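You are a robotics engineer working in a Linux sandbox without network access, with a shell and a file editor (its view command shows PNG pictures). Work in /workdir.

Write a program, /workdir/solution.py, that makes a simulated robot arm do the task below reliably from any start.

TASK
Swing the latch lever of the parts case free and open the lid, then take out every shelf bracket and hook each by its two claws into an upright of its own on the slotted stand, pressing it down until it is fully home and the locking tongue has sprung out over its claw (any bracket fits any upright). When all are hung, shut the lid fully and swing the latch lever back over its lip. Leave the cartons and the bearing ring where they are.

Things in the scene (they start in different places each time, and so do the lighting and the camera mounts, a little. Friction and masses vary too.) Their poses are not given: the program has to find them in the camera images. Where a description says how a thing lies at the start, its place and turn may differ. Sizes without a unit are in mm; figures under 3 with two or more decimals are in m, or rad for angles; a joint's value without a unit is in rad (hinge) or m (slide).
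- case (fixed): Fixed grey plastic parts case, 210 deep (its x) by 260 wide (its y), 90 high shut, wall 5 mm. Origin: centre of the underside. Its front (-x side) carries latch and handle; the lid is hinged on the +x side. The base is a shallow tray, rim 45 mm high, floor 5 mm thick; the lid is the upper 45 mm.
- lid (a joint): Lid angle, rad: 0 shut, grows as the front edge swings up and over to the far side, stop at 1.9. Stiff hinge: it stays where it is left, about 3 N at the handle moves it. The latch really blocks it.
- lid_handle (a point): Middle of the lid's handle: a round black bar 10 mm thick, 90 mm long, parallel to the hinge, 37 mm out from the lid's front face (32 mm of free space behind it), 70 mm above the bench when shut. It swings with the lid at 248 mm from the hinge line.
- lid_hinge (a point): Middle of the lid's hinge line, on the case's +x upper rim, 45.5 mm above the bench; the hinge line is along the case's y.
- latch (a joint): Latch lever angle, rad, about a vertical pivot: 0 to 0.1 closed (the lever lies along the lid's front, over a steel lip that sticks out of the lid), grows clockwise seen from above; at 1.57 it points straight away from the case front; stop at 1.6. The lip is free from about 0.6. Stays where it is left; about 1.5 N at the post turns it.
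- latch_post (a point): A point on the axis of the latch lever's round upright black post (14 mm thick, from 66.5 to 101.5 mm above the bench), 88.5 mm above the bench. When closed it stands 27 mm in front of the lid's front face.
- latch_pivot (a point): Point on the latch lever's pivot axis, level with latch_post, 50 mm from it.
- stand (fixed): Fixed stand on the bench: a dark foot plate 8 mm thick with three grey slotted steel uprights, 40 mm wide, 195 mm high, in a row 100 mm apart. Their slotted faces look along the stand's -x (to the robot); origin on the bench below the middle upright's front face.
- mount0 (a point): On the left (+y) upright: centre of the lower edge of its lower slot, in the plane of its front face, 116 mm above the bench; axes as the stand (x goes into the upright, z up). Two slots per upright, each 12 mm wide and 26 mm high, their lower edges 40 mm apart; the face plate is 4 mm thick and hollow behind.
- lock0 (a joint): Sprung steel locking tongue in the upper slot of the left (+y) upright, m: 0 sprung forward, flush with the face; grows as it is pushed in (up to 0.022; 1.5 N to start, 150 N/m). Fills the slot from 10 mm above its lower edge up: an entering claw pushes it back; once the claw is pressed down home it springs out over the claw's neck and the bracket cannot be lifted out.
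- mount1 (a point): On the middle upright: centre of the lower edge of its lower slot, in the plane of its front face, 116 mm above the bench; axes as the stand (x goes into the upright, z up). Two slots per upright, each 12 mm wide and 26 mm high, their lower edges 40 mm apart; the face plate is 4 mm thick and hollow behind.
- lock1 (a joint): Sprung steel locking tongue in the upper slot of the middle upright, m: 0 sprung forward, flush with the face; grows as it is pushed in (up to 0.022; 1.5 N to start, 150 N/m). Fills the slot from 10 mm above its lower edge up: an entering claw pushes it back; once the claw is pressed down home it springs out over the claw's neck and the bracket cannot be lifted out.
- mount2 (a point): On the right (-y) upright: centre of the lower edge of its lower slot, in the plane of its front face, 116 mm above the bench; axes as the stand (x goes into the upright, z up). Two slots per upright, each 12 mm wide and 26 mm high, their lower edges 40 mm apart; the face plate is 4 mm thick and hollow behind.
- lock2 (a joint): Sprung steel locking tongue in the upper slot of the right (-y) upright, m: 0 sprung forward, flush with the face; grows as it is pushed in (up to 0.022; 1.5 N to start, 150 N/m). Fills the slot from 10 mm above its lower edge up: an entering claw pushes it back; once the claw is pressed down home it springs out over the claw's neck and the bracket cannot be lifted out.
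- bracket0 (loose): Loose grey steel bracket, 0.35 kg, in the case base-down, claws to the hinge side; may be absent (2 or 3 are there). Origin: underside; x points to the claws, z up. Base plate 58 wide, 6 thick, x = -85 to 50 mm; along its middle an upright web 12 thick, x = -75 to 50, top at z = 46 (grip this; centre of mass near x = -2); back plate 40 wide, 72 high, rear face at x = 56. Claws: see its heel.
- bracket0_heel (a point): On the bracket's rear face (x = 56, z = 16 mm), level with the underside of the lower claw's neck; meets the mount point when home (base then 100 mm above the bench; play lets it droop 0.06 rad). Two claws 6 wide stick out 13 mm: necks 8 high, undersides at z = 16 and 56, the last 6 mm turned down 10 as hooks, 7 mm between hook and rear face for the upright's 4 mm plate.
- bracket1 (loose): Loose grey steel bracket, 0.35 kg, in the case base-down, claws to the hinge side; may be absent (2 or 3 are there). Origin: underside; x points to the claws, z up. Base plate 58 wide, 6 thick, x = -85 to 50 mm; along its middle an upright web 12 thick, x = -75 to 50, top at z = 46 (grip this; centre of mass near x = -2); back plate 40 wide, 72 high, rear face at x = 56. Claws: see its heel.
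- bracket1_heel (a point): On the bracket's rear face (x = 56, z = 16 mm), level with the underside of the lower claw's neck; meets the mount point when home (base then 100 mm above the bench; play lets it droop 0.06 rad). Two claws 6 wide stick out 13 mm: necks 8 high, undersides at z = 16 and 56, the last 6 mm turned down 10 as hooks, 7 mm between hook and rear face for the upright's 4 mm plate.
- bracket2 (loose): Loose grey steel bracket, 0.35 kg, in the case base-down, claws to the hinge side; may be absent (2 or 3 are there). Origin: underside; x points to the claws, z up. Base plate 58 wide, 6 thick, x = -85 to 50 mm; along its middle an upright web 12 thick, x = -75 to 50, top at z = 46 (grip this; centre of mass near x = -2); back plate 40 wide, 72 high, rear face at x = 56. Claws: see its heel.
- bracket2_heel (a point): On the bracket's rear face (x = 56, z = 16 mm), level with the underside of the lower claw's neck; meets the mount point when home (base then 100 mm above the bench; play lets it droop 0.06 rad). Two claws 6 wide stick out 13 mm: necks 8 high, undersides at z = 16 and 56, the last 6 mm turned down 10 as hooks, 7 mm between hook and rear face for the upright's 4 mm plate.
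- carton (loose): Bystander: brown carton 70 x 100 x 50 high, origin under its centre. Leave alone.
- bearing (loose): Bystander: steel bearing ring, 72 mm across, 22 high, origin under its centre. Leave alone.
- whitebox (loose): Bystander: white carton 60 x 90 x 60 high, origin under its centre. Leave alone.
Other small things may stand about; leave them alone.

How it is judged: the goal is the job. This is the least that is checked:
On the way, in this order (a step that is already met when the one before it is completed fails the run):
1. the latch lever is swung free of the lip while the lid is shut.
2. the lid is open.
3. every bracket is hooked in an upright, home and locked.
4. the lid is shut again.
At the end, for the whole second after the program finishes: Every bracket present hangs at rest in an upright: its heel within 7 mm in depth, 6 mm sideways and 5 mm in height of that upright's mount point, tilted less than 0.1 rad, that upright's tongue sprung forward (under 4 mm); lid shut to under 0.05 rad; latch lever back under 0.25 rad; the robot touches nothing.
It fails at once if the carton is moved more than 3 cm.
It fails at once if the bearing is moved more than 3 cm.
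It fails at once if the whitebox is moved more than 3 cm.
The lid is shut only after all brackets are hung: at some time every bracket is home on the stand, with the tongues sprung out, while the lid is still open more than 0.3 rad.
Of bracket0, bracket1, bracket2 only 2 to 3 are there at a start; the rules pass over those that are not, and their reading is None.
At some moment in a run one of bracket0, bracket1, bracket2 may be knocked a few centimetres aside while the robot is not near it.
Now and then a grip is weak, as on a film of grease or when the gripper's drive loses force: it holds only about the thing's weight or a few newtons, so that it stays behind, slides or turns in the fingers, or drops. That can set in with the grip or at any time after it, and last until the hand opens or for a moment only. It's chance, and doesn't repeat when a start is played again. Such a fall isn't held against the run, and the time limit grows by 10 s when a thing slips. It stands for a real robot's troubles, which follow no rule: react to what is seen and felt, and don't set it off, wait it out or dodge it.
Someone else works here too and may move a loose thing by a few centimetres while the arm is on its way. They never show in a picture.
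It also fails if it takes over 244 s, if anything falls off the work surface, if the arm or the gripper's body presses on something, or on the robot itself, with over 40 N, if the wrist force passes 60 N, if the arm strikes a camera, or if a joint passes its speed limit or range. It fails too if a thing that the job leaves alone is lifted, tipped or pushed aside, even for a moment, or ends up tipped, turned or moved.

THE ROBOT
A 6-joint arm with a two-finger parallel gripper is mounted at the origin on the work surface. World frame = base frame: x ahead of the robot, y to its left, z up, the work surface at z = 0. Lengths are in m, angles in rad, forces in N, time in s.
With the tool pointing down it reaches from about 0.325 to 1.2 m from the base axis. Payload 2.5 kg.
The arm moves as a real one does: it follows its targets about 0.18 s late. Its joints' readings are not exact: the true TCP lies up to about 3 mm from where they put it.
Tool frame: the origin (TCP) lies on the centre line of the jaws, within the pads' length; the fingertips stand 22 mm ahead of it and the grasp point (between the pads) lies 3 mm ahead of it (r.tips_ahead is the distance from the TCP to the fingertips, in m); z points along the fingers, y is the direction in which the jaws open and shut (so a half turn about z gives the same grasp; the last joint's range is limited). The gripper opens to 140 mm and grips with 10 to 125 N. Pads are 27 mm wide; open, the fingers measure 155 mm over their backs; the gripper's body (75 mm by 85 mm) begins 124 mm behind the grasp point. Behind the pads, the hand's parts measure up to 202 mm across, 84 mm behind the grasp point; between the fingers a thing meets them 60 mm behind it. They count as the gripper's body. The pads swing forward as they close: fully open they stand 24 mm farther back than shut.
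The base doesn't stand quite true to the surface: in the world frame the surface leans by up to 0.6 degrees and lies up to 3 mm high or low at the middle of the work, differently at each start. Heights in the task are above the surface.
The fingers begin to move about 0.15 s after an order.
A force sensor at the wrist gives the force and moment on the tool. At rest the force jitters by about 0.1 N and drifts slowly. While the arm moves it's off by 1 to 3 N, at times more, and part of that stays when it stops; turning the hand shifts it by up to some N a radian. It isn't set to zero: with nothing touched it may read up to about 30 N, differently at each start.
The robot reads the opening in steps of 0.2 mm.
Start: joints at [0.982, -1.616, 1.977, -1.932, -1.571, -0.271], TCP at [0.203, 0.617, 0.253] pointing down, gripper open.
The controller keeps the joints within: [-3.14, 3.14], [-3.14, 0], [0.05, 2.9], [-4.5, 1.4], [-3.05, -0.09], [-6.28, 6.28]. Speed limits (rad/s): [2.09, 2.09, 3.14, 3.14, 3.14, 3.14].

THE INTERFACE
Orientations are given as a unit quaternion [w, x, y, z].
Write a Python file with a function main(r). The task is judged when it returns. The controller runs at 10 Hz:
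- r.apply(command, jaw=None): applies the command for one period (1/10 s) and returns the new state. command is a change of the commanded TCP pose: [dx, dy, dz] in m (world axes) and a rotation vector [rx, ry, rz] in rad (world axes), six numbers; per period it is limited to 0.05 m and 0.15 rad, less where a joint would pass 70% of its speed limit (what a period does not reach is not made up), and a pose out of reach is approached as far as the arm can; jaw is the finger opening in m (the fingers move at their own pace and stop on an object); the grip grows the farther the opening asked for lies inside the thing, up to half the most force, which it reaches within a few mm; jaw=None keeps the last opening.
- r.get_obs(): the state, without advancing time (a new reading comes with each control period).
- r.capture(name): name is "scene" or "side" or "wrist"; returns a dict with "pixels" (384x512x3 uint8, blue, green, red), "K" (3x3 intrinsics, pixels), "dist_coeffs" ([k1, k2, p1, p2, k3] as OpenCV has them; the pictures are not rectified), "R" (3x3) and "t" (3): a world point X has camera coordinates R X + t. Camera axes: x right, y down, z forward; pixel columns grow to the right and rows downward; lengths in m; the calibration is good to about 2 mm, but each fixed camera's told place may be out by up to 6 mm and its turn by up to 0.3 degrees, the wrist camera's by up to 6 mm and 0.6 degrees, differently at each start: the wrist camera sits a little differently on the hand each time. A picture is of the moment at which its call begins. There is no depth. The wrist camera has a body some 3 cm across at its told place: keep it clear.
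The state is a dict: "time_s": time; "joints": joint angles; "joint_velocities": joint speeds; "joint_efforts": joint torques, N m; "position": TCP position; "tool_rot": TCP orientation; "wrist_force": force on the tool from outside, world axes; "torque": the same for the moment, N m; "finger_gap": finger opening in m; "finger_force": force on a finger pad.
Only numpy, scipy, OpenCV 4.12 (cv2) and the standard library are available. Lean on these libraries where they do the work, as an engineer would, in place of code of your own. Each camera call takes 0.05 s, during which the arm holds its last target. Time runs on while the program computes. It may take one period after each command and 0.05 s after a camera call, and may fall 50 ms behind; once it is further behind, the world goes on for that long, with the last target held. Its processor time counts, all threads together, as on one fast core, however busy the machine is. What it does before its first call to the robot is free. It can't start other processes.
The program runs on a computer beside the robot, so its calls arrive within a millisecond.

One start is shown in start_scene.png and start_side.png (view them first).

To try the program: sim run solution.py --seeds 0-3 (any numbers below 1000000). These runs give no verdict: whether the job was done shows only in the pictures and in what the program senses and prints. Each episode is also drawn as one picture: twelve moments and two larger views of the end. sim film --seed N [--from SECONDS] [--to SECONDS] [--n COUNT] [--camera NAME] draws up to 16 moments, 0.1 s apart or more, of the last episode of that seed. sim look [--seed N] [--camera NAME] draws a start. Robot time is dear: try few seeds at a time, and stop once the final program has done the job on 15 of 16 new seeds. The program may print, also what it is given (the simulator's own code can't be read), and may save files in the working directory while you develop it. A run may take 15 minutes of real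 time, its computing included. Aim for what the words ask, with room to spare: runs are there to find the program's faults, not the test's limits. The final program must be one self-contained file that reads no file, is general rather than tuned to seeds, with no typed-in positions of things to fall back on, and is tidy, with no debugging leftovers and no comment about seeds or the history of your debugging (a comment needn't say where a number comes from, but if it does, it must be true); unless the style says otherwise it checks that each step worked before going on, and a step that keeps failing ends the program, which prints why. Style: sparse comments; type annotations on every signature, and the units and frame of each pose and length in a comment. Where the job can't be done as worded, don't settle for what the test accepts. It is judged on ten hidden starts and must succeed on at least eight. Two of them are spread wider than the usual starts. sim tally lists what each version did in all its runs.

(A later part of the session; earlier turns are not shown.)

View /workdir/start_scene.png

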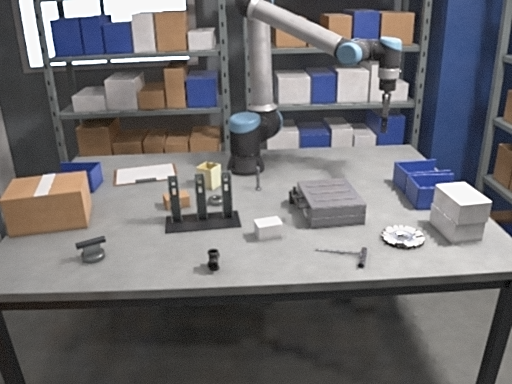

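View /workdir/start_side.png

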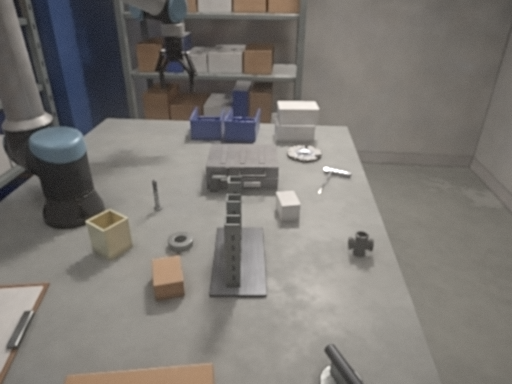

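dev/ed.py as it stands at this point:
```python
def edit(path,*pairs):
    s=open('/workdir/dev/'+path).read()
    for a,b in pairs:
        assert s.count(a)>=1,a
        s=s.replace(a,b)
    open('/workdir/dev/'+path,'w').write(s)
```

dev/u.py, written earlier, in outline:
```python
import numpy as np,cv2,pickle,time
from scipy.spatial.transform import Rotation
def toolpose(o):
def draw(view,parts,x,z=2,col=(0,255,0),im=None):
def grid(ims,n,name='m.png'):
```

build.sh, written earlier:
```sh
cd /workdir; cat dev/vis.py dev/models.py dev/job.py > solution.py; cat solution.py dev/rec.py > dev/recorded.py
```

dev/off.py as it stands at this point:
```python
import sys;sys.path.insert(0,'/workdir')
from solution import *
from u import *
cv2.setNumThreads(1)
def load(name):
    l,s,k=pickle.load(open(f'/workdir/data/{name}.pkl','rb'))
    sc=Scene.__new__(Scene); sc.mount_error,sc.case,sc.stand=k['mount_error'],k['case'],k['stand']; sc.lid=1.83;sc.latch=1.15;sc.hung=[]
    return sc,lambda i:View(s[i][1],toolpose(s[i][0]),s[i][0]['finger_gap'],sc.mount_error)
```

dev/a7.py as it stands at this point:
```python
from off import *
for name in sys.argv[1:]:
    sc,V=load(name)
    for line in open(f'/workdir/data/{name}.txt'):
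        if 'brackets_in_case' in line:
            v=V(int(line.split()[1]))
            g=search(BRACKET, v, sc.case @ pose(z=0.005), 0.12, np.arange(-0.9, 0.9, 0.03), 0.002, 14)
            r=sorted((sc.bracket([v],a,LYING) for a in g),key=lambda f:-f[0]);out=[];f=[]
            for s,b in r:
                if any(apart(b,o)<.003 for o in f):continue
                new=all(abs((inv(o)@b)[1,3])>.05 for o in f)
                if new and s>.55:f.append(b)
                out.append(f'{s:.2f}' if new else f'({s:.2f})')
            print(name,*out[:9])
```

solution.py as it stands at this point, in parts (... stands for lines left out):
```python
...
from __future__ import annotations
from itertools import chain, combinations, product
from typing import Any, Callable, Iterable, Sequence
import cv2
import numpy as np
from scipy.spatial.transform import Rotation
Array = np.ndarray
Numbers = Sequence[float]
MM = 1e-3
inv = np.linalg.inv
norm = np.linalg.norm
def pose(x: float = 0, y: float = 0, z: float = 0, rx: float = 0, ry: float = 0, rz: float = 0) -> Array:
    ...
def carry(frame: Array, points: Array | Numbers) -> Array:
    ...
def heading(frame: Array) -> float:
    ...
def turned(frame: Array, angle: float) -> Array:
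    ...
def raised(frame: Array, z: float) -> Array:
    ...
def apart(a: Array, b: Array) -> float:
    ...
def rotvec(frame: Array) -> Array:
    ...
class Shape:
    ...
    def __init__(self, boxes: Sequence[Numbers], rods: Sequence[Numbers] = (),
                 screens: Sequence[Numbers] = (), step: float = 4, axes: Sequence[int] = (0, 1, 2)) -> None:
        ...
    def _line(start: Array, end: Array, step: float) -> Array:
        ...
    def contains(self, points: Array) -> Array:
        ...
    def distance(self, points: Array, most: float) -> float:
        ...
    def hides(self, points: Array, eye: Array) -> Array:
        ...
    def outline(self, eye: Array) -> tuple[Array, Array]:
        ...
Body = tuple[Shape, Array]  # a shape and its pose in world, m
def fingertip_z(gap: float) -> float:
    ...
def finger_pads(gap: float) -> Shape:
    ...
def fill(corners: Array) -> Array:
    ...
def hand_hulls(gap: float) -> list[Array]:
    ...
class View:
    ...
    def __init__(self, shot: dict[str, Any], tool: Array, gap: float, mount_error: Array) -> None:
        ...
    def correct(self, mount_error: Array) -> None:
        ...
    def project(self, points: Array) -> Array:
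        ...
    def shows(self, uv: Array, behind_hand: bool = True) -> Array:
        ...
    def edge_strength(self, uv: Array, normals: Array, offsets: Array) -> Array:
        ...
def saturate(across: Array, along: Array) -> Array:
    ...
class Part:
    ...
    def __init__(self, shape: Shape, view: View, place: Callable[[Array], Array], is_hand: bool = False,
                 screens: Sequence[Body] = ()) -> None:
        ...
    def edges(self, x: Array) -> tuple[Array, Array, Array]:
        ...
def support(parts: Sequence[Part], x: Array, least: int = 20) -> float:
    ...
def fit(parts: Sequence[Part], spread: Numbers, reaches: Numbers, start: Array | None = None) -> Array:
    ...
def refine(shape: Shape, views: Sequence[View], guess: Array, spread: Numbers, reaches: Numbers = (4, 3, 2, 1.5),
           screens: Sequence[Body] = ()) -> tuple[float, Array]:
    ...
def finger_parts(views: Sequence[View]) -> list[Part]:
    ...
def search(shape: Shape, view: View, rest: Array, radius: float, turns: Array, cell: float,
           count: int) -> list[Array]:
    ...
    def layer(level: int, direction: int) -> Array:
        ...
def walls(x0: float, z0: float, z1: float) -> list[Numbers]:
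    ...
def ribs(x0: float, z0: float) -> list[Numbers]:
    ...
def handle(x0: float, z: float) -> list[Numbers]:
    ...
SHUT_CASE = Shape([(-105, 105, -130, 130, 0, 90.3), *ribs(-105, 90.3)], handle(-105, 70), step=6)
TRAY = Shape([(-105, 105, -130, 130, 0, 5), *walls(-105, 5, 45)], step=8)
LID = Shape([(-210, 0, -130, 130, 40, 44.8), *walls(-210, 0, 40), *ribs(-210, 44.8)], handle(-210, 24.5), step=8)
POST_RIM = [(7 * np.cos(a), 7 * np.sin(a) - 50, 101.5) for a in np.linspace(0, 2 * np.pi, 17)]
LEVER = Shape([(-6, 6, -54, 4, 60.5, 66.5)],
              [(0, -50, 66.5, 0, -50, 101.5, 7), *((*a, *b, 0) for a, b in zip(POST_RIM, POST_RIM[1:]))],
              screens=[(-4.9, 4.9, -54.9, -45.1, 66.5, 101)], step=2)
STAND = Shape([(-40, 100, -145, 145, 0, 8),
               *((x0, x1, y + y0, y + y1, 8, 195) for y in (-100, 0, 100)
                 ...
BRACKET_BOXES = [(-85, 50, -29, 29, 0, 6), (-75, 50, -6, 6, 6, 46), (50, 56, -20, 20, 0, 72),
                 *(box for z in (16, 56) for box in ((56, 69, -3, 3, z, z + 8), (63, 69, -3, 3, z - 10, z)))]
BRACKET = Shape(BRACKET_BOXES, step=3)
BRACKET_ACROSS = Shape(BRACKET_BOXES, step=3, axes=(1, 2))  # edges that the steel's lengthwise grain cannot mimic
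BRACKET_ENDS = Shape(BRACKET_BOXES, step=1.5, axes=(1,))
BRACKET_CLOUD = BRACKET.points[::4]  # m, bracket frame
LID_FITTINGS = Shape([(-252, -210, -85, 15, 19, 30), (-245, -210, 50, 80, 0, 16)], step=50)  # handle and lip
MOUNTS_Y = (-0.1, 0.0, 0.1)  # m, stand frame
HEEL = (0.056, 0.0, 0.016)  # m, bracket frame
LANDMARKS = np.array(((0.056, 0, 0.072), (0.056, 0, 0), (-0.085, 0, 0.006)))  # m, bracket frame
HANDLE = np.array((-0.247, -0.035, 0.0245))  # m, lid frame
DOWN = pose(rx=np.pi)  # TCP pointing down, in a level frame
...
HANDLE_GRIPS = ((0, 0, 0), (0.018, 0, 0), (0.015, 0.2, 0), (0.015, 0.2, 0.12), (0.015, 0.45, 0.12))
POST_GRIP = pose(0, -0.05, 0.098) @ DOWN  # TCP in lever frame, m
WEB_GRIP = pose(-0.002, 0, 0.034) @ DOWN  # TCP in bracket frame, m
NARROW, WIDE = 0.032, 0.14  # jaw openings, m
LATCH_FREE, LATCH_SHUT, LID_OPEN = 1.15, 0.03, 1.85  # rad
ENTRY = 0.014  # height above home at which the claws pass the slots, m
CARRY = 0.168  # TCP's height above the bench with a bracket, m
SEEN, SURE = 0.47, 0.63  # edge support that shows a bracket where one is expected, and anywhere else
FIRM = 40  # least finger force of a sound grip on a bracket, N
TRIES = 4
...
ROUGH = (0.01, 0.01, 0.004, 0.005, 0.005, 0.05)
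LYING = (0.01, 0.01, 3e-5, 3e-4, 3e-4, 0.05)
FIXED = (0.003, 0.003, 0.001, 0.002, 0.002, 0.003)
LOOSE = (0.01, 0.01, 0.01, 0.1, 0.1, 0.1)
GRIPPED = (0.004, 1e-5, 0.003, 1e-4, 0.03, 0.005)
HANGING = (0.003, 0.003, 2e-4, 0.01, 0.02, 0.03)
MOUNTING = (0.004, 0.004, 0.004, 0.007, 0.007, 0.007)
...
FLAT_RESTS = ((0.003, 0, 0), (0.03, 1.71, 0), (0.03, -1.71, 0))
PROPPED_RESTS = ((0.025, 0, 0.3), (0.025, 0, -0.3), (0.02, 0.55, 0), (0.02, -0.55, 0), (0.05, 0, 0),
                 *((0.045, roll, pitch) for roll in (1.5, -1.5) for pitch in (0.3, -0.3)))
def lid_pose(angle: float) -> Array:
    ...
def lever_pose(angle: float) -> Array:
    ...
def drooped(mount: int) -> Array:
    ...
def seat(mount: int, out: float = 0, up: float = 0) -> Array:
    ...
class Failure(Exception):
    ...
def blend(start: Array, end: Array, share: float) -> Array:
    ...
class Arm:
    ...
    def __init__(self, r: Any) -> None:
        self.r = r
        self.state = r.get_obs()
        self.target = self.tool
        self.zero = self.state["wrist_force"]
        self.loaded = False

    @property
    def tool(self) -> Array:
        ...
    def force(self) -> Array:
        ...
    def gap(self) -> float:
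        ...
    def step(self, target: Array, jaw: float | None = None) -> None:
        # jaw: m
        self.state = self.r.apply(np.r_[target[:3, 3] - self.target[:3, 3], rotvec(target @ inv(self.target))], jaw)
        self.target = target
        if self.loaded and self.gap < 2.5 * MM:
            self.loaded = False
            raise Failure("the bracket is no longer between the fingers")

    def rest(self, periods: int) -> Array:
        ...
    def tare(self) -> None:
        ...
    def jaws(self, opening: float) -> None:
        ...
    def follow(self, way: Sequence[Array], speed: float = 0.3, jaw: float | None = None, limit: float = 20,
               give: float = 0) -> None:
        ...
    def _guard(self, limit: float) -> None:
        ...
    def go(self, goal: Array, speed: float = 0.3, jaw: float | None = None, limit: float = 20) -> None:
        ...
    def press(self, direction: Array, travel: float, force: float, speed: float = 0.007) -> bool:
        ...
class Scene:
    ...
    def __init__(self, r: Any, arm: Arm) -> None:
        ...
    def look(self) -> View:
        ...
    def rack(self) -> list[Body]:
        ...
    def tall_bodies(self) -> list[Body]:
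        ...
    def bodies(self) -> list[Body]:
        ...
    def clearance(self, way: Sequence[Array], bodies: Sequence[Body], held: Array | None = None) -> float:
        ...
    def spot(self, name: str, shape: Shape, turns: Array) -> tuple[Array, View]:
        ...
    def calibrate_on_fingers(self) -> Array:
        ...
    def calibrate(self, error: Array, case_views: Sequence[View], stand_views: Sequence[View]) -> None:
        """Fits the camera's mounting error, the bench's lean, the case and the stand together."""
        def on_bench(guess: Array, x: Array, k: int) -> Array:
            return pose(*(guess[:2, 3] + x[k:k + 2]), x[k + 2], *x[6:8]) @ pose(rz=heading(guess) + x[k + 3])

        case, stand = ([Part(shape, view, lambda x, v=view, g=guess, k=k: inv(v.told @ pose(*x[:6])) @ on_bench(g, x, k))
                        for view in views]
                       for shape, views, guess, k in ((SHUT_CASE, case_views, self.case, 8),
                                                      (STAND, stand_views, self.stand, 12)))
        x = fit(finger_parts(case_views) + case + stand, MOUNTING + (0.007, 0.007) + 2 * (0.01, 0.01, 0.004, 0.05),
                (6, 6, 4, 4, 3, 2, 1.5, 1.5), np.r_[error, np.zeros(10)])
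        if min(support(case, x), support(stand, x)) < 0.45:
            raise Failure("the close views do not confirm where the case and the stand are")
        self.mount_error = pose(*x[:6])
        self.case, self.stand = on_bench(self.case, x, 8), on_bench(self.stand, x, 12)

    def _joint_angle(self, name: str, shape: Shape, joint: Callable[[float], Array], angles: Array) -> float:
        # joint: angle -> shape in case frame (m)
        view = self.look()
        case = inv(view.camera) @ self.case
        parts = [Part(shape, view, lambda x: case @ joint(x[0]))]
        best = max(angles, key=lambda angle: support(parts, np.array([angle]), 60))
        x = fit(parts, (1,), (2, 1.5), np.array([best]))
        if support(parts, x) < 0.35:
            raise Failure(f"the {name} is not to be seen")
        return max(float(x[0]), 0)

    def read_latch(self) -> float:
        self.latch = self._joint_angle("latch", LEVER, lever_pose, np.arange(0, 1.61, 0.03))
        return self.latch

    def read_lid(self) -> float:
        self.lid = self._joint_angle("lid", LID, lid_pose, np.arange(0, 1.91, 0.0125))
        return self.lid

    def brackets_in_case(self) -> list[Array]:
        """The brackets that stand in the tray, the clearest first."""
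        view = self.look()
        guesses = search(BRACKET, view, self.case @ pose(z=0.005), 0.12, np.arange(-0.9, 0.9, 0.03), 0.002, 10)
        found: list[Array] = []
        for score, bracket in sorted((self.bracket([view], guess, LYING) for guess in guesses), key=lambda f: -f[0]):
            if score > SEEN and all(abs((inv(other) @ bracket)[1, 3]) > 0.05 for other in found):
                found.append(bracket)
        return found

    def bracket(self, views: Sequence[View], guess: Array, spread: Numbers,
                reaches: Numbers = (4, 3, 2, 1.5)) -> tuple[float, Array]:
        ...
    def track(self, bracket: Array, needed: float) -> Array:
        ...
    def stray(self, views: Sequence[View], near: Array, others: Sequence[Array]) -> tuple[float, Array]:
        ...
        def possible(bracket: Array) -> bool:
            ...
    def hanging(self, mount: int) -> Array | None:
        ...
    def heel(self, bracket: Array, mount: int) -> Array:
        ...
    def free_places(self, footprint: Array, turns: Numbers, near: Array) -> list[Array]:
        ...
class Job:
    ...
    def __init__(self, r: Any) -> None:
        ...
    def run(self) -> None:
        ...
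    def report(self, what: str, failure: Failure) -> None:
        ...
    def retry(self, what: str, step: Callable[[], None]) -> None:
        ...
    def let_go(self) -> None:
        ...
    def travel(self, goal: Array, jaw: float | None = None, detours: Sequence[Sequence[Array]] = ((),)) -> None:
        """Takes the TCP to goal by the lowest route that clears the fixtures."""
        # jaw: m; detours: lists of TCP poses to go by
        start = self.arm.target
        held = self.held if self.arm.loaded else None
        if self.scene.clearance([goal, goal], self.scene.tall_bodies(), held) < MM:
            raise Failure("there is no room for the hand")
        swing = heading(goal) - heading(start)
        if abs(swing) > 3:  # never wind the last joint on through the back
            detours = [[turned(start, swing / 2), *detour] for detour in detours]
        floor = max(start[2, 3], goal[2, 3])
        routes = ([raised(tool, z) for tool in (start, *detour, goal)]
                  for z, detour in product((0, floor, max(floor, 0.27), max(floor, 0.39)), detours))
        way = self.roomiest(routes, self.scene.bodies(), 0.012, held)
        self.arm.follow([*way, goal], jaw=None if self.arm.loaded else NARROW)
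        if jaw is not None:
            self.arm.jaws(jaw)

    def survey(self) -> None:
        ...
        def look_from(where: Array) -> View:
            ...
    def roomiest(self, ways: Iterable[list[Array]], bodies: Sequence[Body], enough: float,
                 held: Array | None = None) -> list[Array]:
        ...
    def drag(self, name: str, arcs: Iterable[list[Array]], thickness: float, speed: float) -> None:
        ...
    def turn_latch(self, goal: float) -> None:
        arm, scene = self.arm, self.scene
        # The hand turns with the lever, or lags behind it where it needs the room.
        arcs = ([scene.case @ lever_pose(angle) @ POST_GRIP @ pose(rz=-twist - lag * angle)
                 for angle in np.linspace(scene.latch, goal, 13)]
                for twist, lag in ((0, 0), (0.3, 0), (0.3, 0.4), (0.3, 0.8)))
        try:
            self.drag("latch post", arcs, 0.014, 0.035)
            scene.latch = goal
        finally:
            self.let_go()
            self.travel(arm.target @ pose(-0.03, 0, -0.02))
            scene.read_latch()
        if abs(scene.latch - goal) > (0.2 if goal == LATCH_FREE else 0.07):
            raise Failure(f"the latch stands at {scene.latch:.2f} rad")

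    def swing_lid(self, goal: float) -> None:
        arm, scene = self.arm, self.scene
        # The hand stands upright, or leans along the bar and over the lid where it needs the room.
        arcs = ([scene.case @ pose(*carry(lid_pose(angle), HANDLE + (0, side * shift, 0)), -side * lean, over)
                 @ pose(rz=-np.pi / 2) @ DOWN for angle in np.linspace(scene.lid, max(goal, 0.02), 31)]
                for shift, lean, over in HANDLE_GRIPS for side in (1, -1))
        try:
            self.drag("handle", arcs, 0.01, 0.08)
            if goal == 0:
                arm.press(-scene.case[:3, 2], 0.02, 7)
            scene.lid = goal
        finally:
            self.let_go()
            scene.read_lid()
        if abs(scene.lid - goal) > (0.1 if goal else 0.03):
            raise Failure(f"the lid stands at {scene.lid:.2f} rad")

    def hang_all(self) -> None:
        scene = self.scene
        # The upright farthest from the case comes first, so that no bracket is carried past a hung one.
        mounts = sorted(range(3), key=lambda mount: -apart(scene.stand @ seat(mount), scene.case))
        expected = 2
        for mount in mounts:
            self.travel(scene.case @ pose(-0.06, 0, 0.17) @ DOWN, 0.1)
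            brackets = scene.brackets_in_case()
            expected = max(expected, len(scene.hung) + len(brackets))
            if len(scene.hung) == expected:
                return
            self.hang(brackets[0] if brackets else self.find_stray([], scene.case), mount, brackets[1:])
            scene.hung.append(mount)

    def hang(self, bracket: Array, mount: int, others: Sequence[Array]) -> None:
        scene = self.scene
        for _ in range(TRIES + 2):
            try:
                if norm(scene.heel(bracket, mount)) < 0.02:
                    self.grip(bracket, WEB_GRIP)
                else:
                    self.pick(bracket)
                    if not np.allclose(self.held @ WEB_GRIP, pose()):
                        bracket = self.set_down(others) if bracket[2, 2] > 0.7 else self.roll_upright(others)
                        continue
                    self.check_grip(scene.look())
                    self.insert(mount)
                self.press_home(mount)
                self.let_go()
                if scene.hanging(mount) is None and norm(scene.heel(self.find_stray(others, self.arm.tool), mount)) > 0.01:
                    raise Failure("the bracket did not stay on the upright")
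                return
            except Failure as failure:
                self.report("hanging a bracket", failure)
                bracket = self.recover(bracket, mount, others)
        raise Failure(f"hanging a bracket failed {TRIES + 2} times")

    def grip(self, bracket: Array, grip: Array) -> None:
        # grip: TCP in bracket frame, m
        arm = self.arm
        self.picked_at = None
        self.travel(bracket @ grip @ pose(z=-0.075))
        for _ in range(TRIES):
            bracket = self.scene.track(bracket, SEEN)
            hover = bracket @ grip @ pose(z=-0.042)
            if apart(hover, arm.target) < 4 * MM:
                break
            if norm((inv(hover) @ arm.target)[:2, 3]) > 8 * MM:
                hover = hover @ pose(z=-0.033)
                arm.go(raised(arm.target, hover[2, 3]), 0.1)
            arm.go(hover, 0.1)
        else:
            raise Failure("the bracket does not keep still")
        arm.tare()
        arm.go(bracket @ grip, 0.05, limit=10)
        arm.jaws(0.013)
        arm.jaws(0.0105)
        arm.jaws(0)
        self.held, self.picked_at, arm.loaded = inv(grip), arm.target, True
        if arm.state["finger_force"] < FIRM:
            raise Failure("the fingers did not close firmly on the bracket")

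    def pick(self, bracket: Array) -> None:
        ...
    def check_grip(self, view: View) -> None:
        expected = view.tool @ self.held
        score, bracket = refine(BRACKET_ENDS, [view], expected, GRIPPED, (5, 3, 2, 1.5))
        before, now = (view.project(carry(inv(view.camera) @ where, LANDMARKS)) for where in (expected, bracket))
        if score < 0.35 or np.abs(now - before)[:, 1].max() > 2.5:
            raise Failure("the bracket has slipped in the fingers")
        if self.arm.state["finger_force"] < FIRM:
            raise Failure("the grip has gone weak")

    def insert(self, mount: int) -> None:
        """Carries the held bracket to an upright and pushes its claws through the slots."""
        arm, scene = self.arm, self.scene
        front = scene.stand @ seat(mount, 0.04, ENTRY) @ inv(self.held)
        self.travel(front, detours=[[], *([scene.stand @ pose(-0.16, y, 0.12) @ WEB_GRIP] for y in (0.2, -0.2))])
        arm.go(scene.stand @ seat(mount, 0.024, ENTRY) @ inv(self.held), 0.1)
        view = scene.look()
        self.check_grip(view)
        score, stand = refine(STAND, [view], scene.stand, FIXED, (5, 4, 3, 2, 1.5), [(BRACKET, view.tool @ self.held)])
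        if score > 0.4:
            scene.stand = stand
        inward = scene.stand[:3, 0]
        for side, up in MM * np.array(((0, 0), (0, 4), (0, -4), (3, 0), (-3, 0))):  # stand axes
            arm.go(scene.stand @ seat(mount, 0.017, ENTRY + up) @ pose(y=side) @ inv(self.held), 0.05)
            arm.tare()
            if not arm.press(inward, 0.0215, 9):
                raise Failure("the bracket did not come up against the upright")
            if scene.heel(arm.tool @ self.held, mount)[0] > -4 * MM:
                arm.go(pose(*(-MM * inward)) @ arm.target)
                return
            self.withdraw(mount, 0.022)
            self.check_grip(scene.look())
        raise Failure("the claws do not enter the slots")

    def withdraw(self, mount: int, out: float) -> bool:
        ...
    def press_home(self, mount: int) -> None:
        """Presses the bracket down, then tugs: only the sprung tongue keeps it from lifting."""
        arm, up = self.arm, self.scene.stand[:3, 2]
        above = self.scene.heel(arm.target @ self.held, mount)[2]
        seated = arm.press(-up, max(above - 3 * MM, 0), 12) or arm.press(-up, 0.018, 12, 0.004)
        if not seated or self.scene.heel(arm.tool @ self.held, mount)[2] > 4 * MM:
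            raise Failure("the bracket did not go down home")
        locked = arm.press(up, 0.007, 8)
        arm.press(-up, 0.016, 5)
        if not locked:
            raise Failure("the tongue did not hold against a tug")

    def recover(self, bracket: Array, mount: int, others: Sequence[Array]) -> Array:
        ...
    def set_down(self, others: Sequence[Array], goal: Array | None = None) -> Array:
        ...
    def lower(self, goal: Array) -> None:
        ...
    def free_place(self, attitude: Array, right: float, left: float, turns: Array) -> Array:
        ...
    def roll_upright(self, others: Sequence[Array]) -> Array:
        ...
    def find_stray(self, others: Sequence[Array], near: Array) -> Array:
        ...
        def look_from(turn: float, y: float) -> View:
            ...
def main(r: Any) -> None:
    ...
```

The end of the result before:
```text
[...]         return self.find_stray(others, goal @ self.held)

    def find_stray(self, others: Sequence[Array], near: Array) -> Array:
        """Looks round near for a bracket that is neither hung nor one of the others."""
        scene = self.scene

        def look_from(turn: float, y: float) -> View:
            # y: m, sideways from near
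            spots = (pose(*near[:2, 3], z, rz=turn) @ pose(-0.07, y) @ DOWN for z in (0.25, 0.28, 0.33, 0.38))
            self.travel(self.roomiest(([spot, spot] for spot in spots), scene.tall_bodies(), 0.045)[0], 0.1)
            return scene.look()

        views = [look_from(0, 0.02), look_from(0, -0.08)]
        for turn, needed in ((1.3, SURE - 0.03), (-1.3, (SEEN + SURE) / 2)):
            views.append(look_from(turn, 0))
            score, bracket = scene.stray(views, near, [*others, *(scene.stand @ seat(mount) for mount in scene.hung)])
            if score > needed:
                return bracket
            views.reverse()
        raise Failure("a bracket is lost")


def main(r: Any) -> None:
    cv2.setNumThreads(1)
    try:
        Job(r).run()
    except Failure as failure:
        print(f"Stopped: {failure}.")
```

```bash
cd /workdir/dev; python3 - <<'E'
from ed import edit
s=open('job.py').read()
def between(a,b): i=s.index(a); return s[i:s.index(b,i)]
edit('job.py',
("        if self.loaded and self.gap < 2.5 * MM:","        self.pinches = [*self.pinches, self.state[\"finger_force\"]] if self.loaded else [self.state[\"finger_force\"]]\n        if self.loaded and self.gap < 1.5 * MM:"),
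("        self.loaded = False\n\n    @property","        self.loaded = False\n        self.pinches: list[float] = []  # finger forces since a bracket was gripped\n\n    @property"),
(between("        if self.scene.clearance([goal, goal]","        swing ="),"        bodies = self.scene.bodies()\n"),
(between("        routes = (","        if jaw is not None"),'''        routes = ([*(raised(tool, z) for tool in (start, *detour, goal)), goal]
                  for z, detour in product((0, floor, max(floor, 0.27), max(floor, 0.39)), detours))
        enough = min(0.012, 0.8 * self.scene.clearance([goal, goal], bodies, held))
        self.arm.follow(self.roomiest(routes, bodies, enough, held), jaw=None if self.arm.loaded else NARROW)
'''),
("            self.travel(arm.target @ pose(-0.03, 0, -0.02))\n","            arm.go(pose(z=0.04) @ arm.target)\n"),
("""        if score < 0.35 or np.abs(now - before)[:, 1].max() > 2.5:
""","""        allowed = 2.5 if np.ptp(self.arm.pinches) > 5 else 5  # pixels; strict once the grip has wavered
        if score < 0.35 or np.abs(now - before)[:, 1].max() > allowed:
"""),
("(0.1 if goal else 0.03)","(0.1 if goal else 0.035)"),
("""                if scene.hanging(mount) is None and norm(scene.heel(self.find_stray(others, self.arm.tool), mount)) > 0.01:
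""","""                bracket = hung if (hung := scene.hanging(mount)) is not None else self.find_stray(others, self.arm.tool)
                if norm(scene.heel(bracket, mount)) > 0.01:
"""),
(between("        def on_bench(","        x = fit(finger_parts(case"),'''        # Parameters: mounting error (6), lean (2, rad), then shift (m, world) and turn of case and of stand (4 each).
        def on_bench(guess: Array, x: Array, k: int) -> Array:
            return pose(*(guess[:2, 3] + x[k:k + 2]), x[k + 2], *x[6:8]) @ pose(rz=heading(guess) + x[k + 3])

        def part(shape: Shape, view: View, guess: Array, k: int) -> Part:
            return Part(shape, view, lambda x: inv(view.told @ pose(*x[:6])) @ on_bench(guess, x, k))

        case = [part(SHUT_CASE, view, self.case, 8) for view in case_views]
        stand = [part(STAND, view, self.stand, 12) for view in stand_views]
'''),
("lambda x: case @ joint(x[0])","lambda x: case @ joint(x[0])"),
('''            raise Failure("the bracket has slipped in the fingers")
        if self.arm.state["finger_force"] < FIRM:
            raise Failure("the grip has gone weak")''','''            raise Failure("the bracket has slipped in the fingers")
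        if self.arm.pinches[-1] < FIRM:
            raise Failure("the grip has gone weak")'''),
("    def grip(self, bracket: Array, grip: Array) -> None:\n","    def grip(self, bracket: Array, grip: Array) -> None:\n        \"\"\"Closes in on a bracket, looking again on the way down, and shuts the jaws on it in stages.\"\"\"\n"),
)
E
sh build.sh; cd ..; awk 'length>120{print FILENAME": "FNR}' solution.py; sim run dev/recorded.py --seeds 100-103
```

```text
seed 100: ran (111.75 s, 3.55 s of it while the program computed)
  peaks (forces smoothed over 0.04 s; joint_speed as a share of its limit): {'wrist_N': 28.14, 'joint_speed': 0.44}; upsets: ['bracket2 knocked at 7.1 s']
  printed:
    rec f21d
    Done: 2 brackets hung and locked, lid at 0.000 rad, latch at 0.044 rad.
seed 101: ran (111.92 s, 3.62 s of it while the program computed)
  peaks (forces smoothed over 0.04 s; joint_speed as a share of its limit): {'wrist_N': 21.86, 'joint_speed': 0.45}; upsets: ['bracket0 knocked at 26.4 s']
  printed:
    rec f7b3
    Done: 2 brackets hung and locked, lid at 0.000 rad, latch at 0.066 rad.
seed 102: ran (133.54 s, 3.79 s of it while the program computed)
  peaks (forces smoothed over 0.04 s; joint_speed as a share of its limit): {'wrist_N': 21.97, 'joint_speed': 0.42}; upsets: ['bracket1 knocked at 9.4 s']
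  printed:
    rec 553c
    Done: 3 brackets hung and locked, lid at 0.006 rad, latch at 0.025 rad.
seed 103: ran (133.97 s, 3.73 s of it while the program computed)
  peaks (forces smoothed over 0.04 s; joint_speed as a share of its limit): {'wrist_N': 26.49, 'joint_speed': 0.43}; upsets: ['bracket1 knocked at 20.3 s']
  printed:
    rec e65f
    Done: 3 brackets hung and locked, lid at 0.000 rad, latch at 0.040 rad.
seed 100 drawn, picture: /workdir/pics/film_19_100.png
seed 101 drawn, picture: /workdir/pics/film_19_101.png
seed 102 drawn, picture: /workdir/pics/film_19_102.png
seed 103 drawn, picture: /workdir/pics/film_19_103.png
4 run
```

```bash
cd /workdir; cat > dev/chk.py <<'E'
from u import *
import sys,glob,re
ims=[]
for a in sys.argv[1:]:
    seed,name=a.split(':')
    f=max(glob.glob(f'/workdir/pics/film_*_{seed}.png'),key=lambda p:int(p.split('_')[1]))
    l,s,k=pickle.load(open(f'/workdir/data/{name}.pkl','rb'));L=[x.split() for x in open(f'/workdir/data/{name}.txt')]
    T=open(f'/workdir/data/{name}.txt').read()
    last=max(int(x[1]) for x in L if x[2] in('brackets_in_case',))
    im=cv2.imread(f)[675:];im=np.hstack([cv2.resize(s[last][1]['pixels'],(600,450)),im]);cv2.putText(im,seed,(5,25),0,.8,(0,255,255),2);ims.append(im)
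    sp=lambda w:sorted((float(x[4]) for x in L if x[2]=='spot' and x[3]==w),reverse=True)[:3]
    px=[max(abs(float(v)) for v in m.split()) for m in re.findall(r'px \[(.*?)\]',T)]
    print(seed,k['case'][:2,3].round(2),k['stand'][:2,3].round(2),'case',sp('False'),'stand',sp('True'),'grip',min(float(x[3]) for x in L if x[2]=='grip'),max(px))
    print('    in/home',[np.array(m.split(),float).round(1).tolist() for m in re.findall(r'press \[[^\]]*\] True \[(.*?)\]',T)][:2],'hung',[np.array(m.split(),float).round(3).tolist() for m in re.findall(r'hanging \[.*?\] \[(.*?)\]',T)])
grid(ims,1)
E
python3 dev/chk.py 100:f21d 101:f7b3 102:553c 103:e65f
```

View /workdir/m.png

```text
100 [0.47 0.36] [ 0.57 -0.16] case [0.66, 0.47, 0.44] stand [0.75, 0.52, 0.44] grip 0.56 2.2
    in/home [[0.0, 0.3, 13.4], [-0.4, -0.3, 1.9]] hung [[-0.01, -0.055, 0.002], [-0.006, -0.054, 0.004]]
101 [0.57 0.14] [ 0.55 -0.29] case [0.64, 0.48, 0.45] stand [0.81, 0.5, 0.47] grip 0.64 1.0
    in/home [[-0.8, 0.2, 13.3], [-1.1, -0.3, -0.6]] hung [[0.008, -0.053, 0.008], [0.005, -0.049, 0.007]]
102 [0.58 0.2 ] [ 0.6  -0.15] case [0.68, 0.52, 0.46] stand [0.8, 0.5, 0.49] grip 0.67 1.0
    in/home [[-0.8, 0.3, 13.3], [-1.2, -0.2, -1.1]] hung [[0.002, -0.043, 0.001], [0.003, -0.044, 0.002], [0.009, -0.048, 0.002]]
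103 [0.55 0.15] [ 0.56 -0.24] case [0.6, 0.49, 0.4] stand [0.78, 0.43, 0.42] grip 0.62 1.8
    in/home [[-0.6, 0.2, 13.4], [-0.9, -0.4, 1.5]] hung [[0.005, -0.053, -0.012], [0.002, -0.055, -0.014], [-0.004, -0.062, -0.009]]
```

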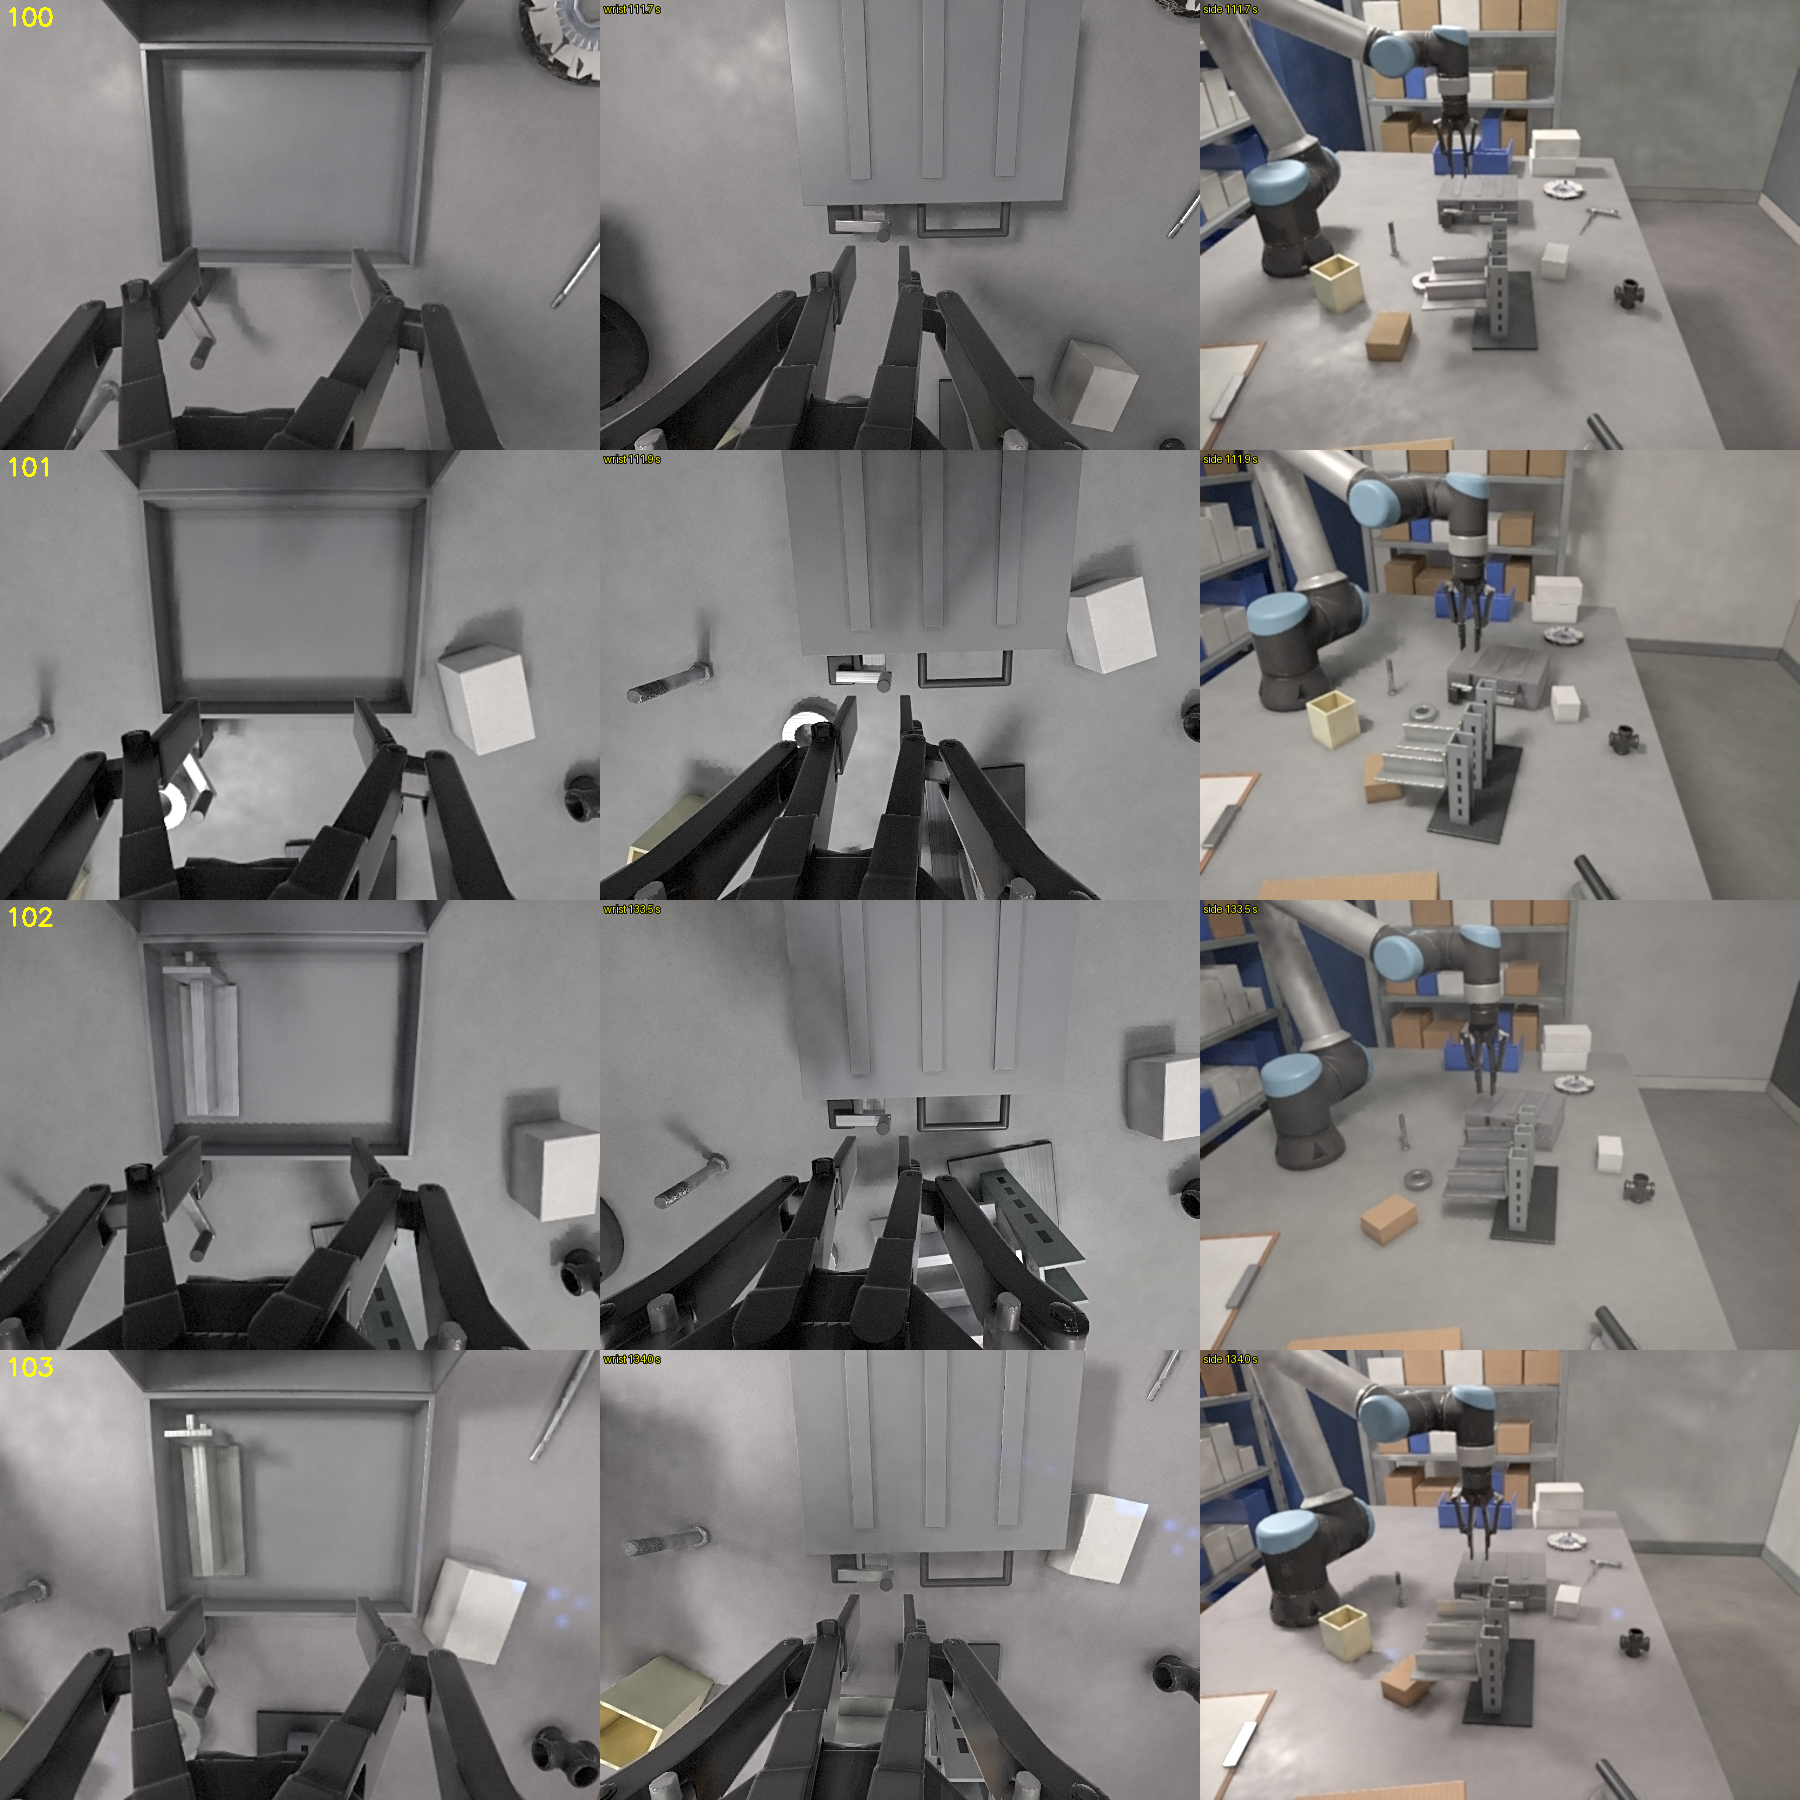

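```bash
cd /workdir/dev; python3 - <<'E'
from ed import edit
edit('job.py',("                arm.go(pose(*(-MM * inward)) @ arm.target)\n","                scene.stand = scene.stand @ pose(0, side, up)\n                arm.go(pose(*(-MM * inward)) @ arm.target)\n"),
("mount)[2] > 4 * MM:","mount)[2] > 5.5 * MM:"))
E
cat > inj2.py <<'E'

def inject(q,jobs):
    ap=q.apply; st=dict(drags=0,loose=None,bias=0,tug=0)
    def apply(c,jaw=None):
        if st['loose'] and jaw is None and np.any(c): jaw=st['loose']
        return ap(c,jaw)
    q.apply=apply
    fo=Arm.follow
    def follow(self,way,*a,**k):
        if k.get('give'):
            st['drags']+=1; st['loose']={1:.016,3:.0115,5:.0115}.get(st['drags'])
        try: return fo(self,way,*a,**k)
        finally: st['loose']=None
    Arm.follow=follow
    G=globals(); rf=G['refine']
    def r3(shape,views,guess,spread,*a,**k):
        s,T=rf(shape,views,guess,spread,*a,**k)
        if spread is FIXED and not st['bias']: st['bias']=1; T=T@pose(z=-.006)
        return s,T
    G['refine']=r3
    pr=Arm.press
    def press(self,d,*a,**k):
        if len(jobs[0].scene.hung)==1 and d[2]<-.9 and not st['tug']: st['tug']=1; self.step(self.target,.0128); print('loose',q.o['time_s'])
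        return pr(self,d,*a,**k)
    Arm.press=press
E
sh build.sh; cd ..; cat dev/recorded.py dev/inj2.py > dev/faults.py; sim run dev/faults.py --seeds 101; grep -E 'press|hanging|joint|stand ' data/f7b3.txt | cut -c1-110
```

```text
seed 101: ran (121.87 s, 16.32 s of it while the program computed)
  peaks (forces smoothed over 0.04 s; joint_speed as a share of its limit): {'wrist_N': 18.86, 'joint_speed': 0.43}; upsets: ['bracket0 knocked at 26.4 s']
  printed:
    rec f7b3
    At 20 s, freeing the latch: the latch stands at 0.84 rad.
    loose 88.9167
    At 95 s, hanging a bracket: the bracket did not go down home.
    Stopped: a bracket is lost.
seed 101 drawn, picture: /workdir/pics/film_20_101.png
1 run
11.5 6 _joint_angle latch 0
19.7 7 _joint_angle latch 0.837
28.3 8 _joint_angle latch 1.151
39.8 9 _joint_angle lid 1.815
55.4 14 stand 0.88 [ 0.001  -0.7497  0.2676]
57.5 14 press [ 1.  -0.1  0. ] True [-13.6817   0.2591  13.3942] [-3.8623 -0.3125 -0.4157]
58.6 14 press [-1.   0.1 -0. ] False [-21.9199   0.254   13.647 ] [ 0.1317 -0.0311  0.0818]
62.4 15 press [ 1.  -0.1  0. ] True [-0.8606  0.2457 17.3115] [-5.6988 -0.5596  0.0881]
64.6 15 press [ 0.  0. -1.] False [-1.6517  0.2505  2.8211] [-0.131   0.059   0.1019]
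65.7 15 press [ 0.  0. -1.] True [-1.06   -0.3293  1.3991] [0.219  0.2598 8.1237]
66.9 15 press [-0. -0.  1.] True [-1.9945  0.5665  4.5815] [ 0.2687 -0.1433 -4.4709]
67.9 15 press [ 0.  0. -1.] True [-1.2142 -0.1746  1.6511] [0.4599 0.1355 5.513 ]
69.5 16 hanging [-0.6429  0.0693 -0.1495] [ 0.0095 -0.0473  0.007 ]
84.4 21 stand 0.8 [ 0.3076 -0.4132  1.8297]
88.4 21 press [ 1.  -0.1  0. ] True [-0.1025  0.2442 13.3236] [-4.9678 -0.2805  0.3109]
90.7 21 press [ 0. -0. -1.] False [-0.7279  0.0139  3.1558] [0.1622 0.1265 3.5034]
95.4 21 press [ 0. -0. -1.] False [ -0.7301   0.0133 -14.9173] [ 0.0119 -0.095   3.4781]
96.9 22 hanging None
```

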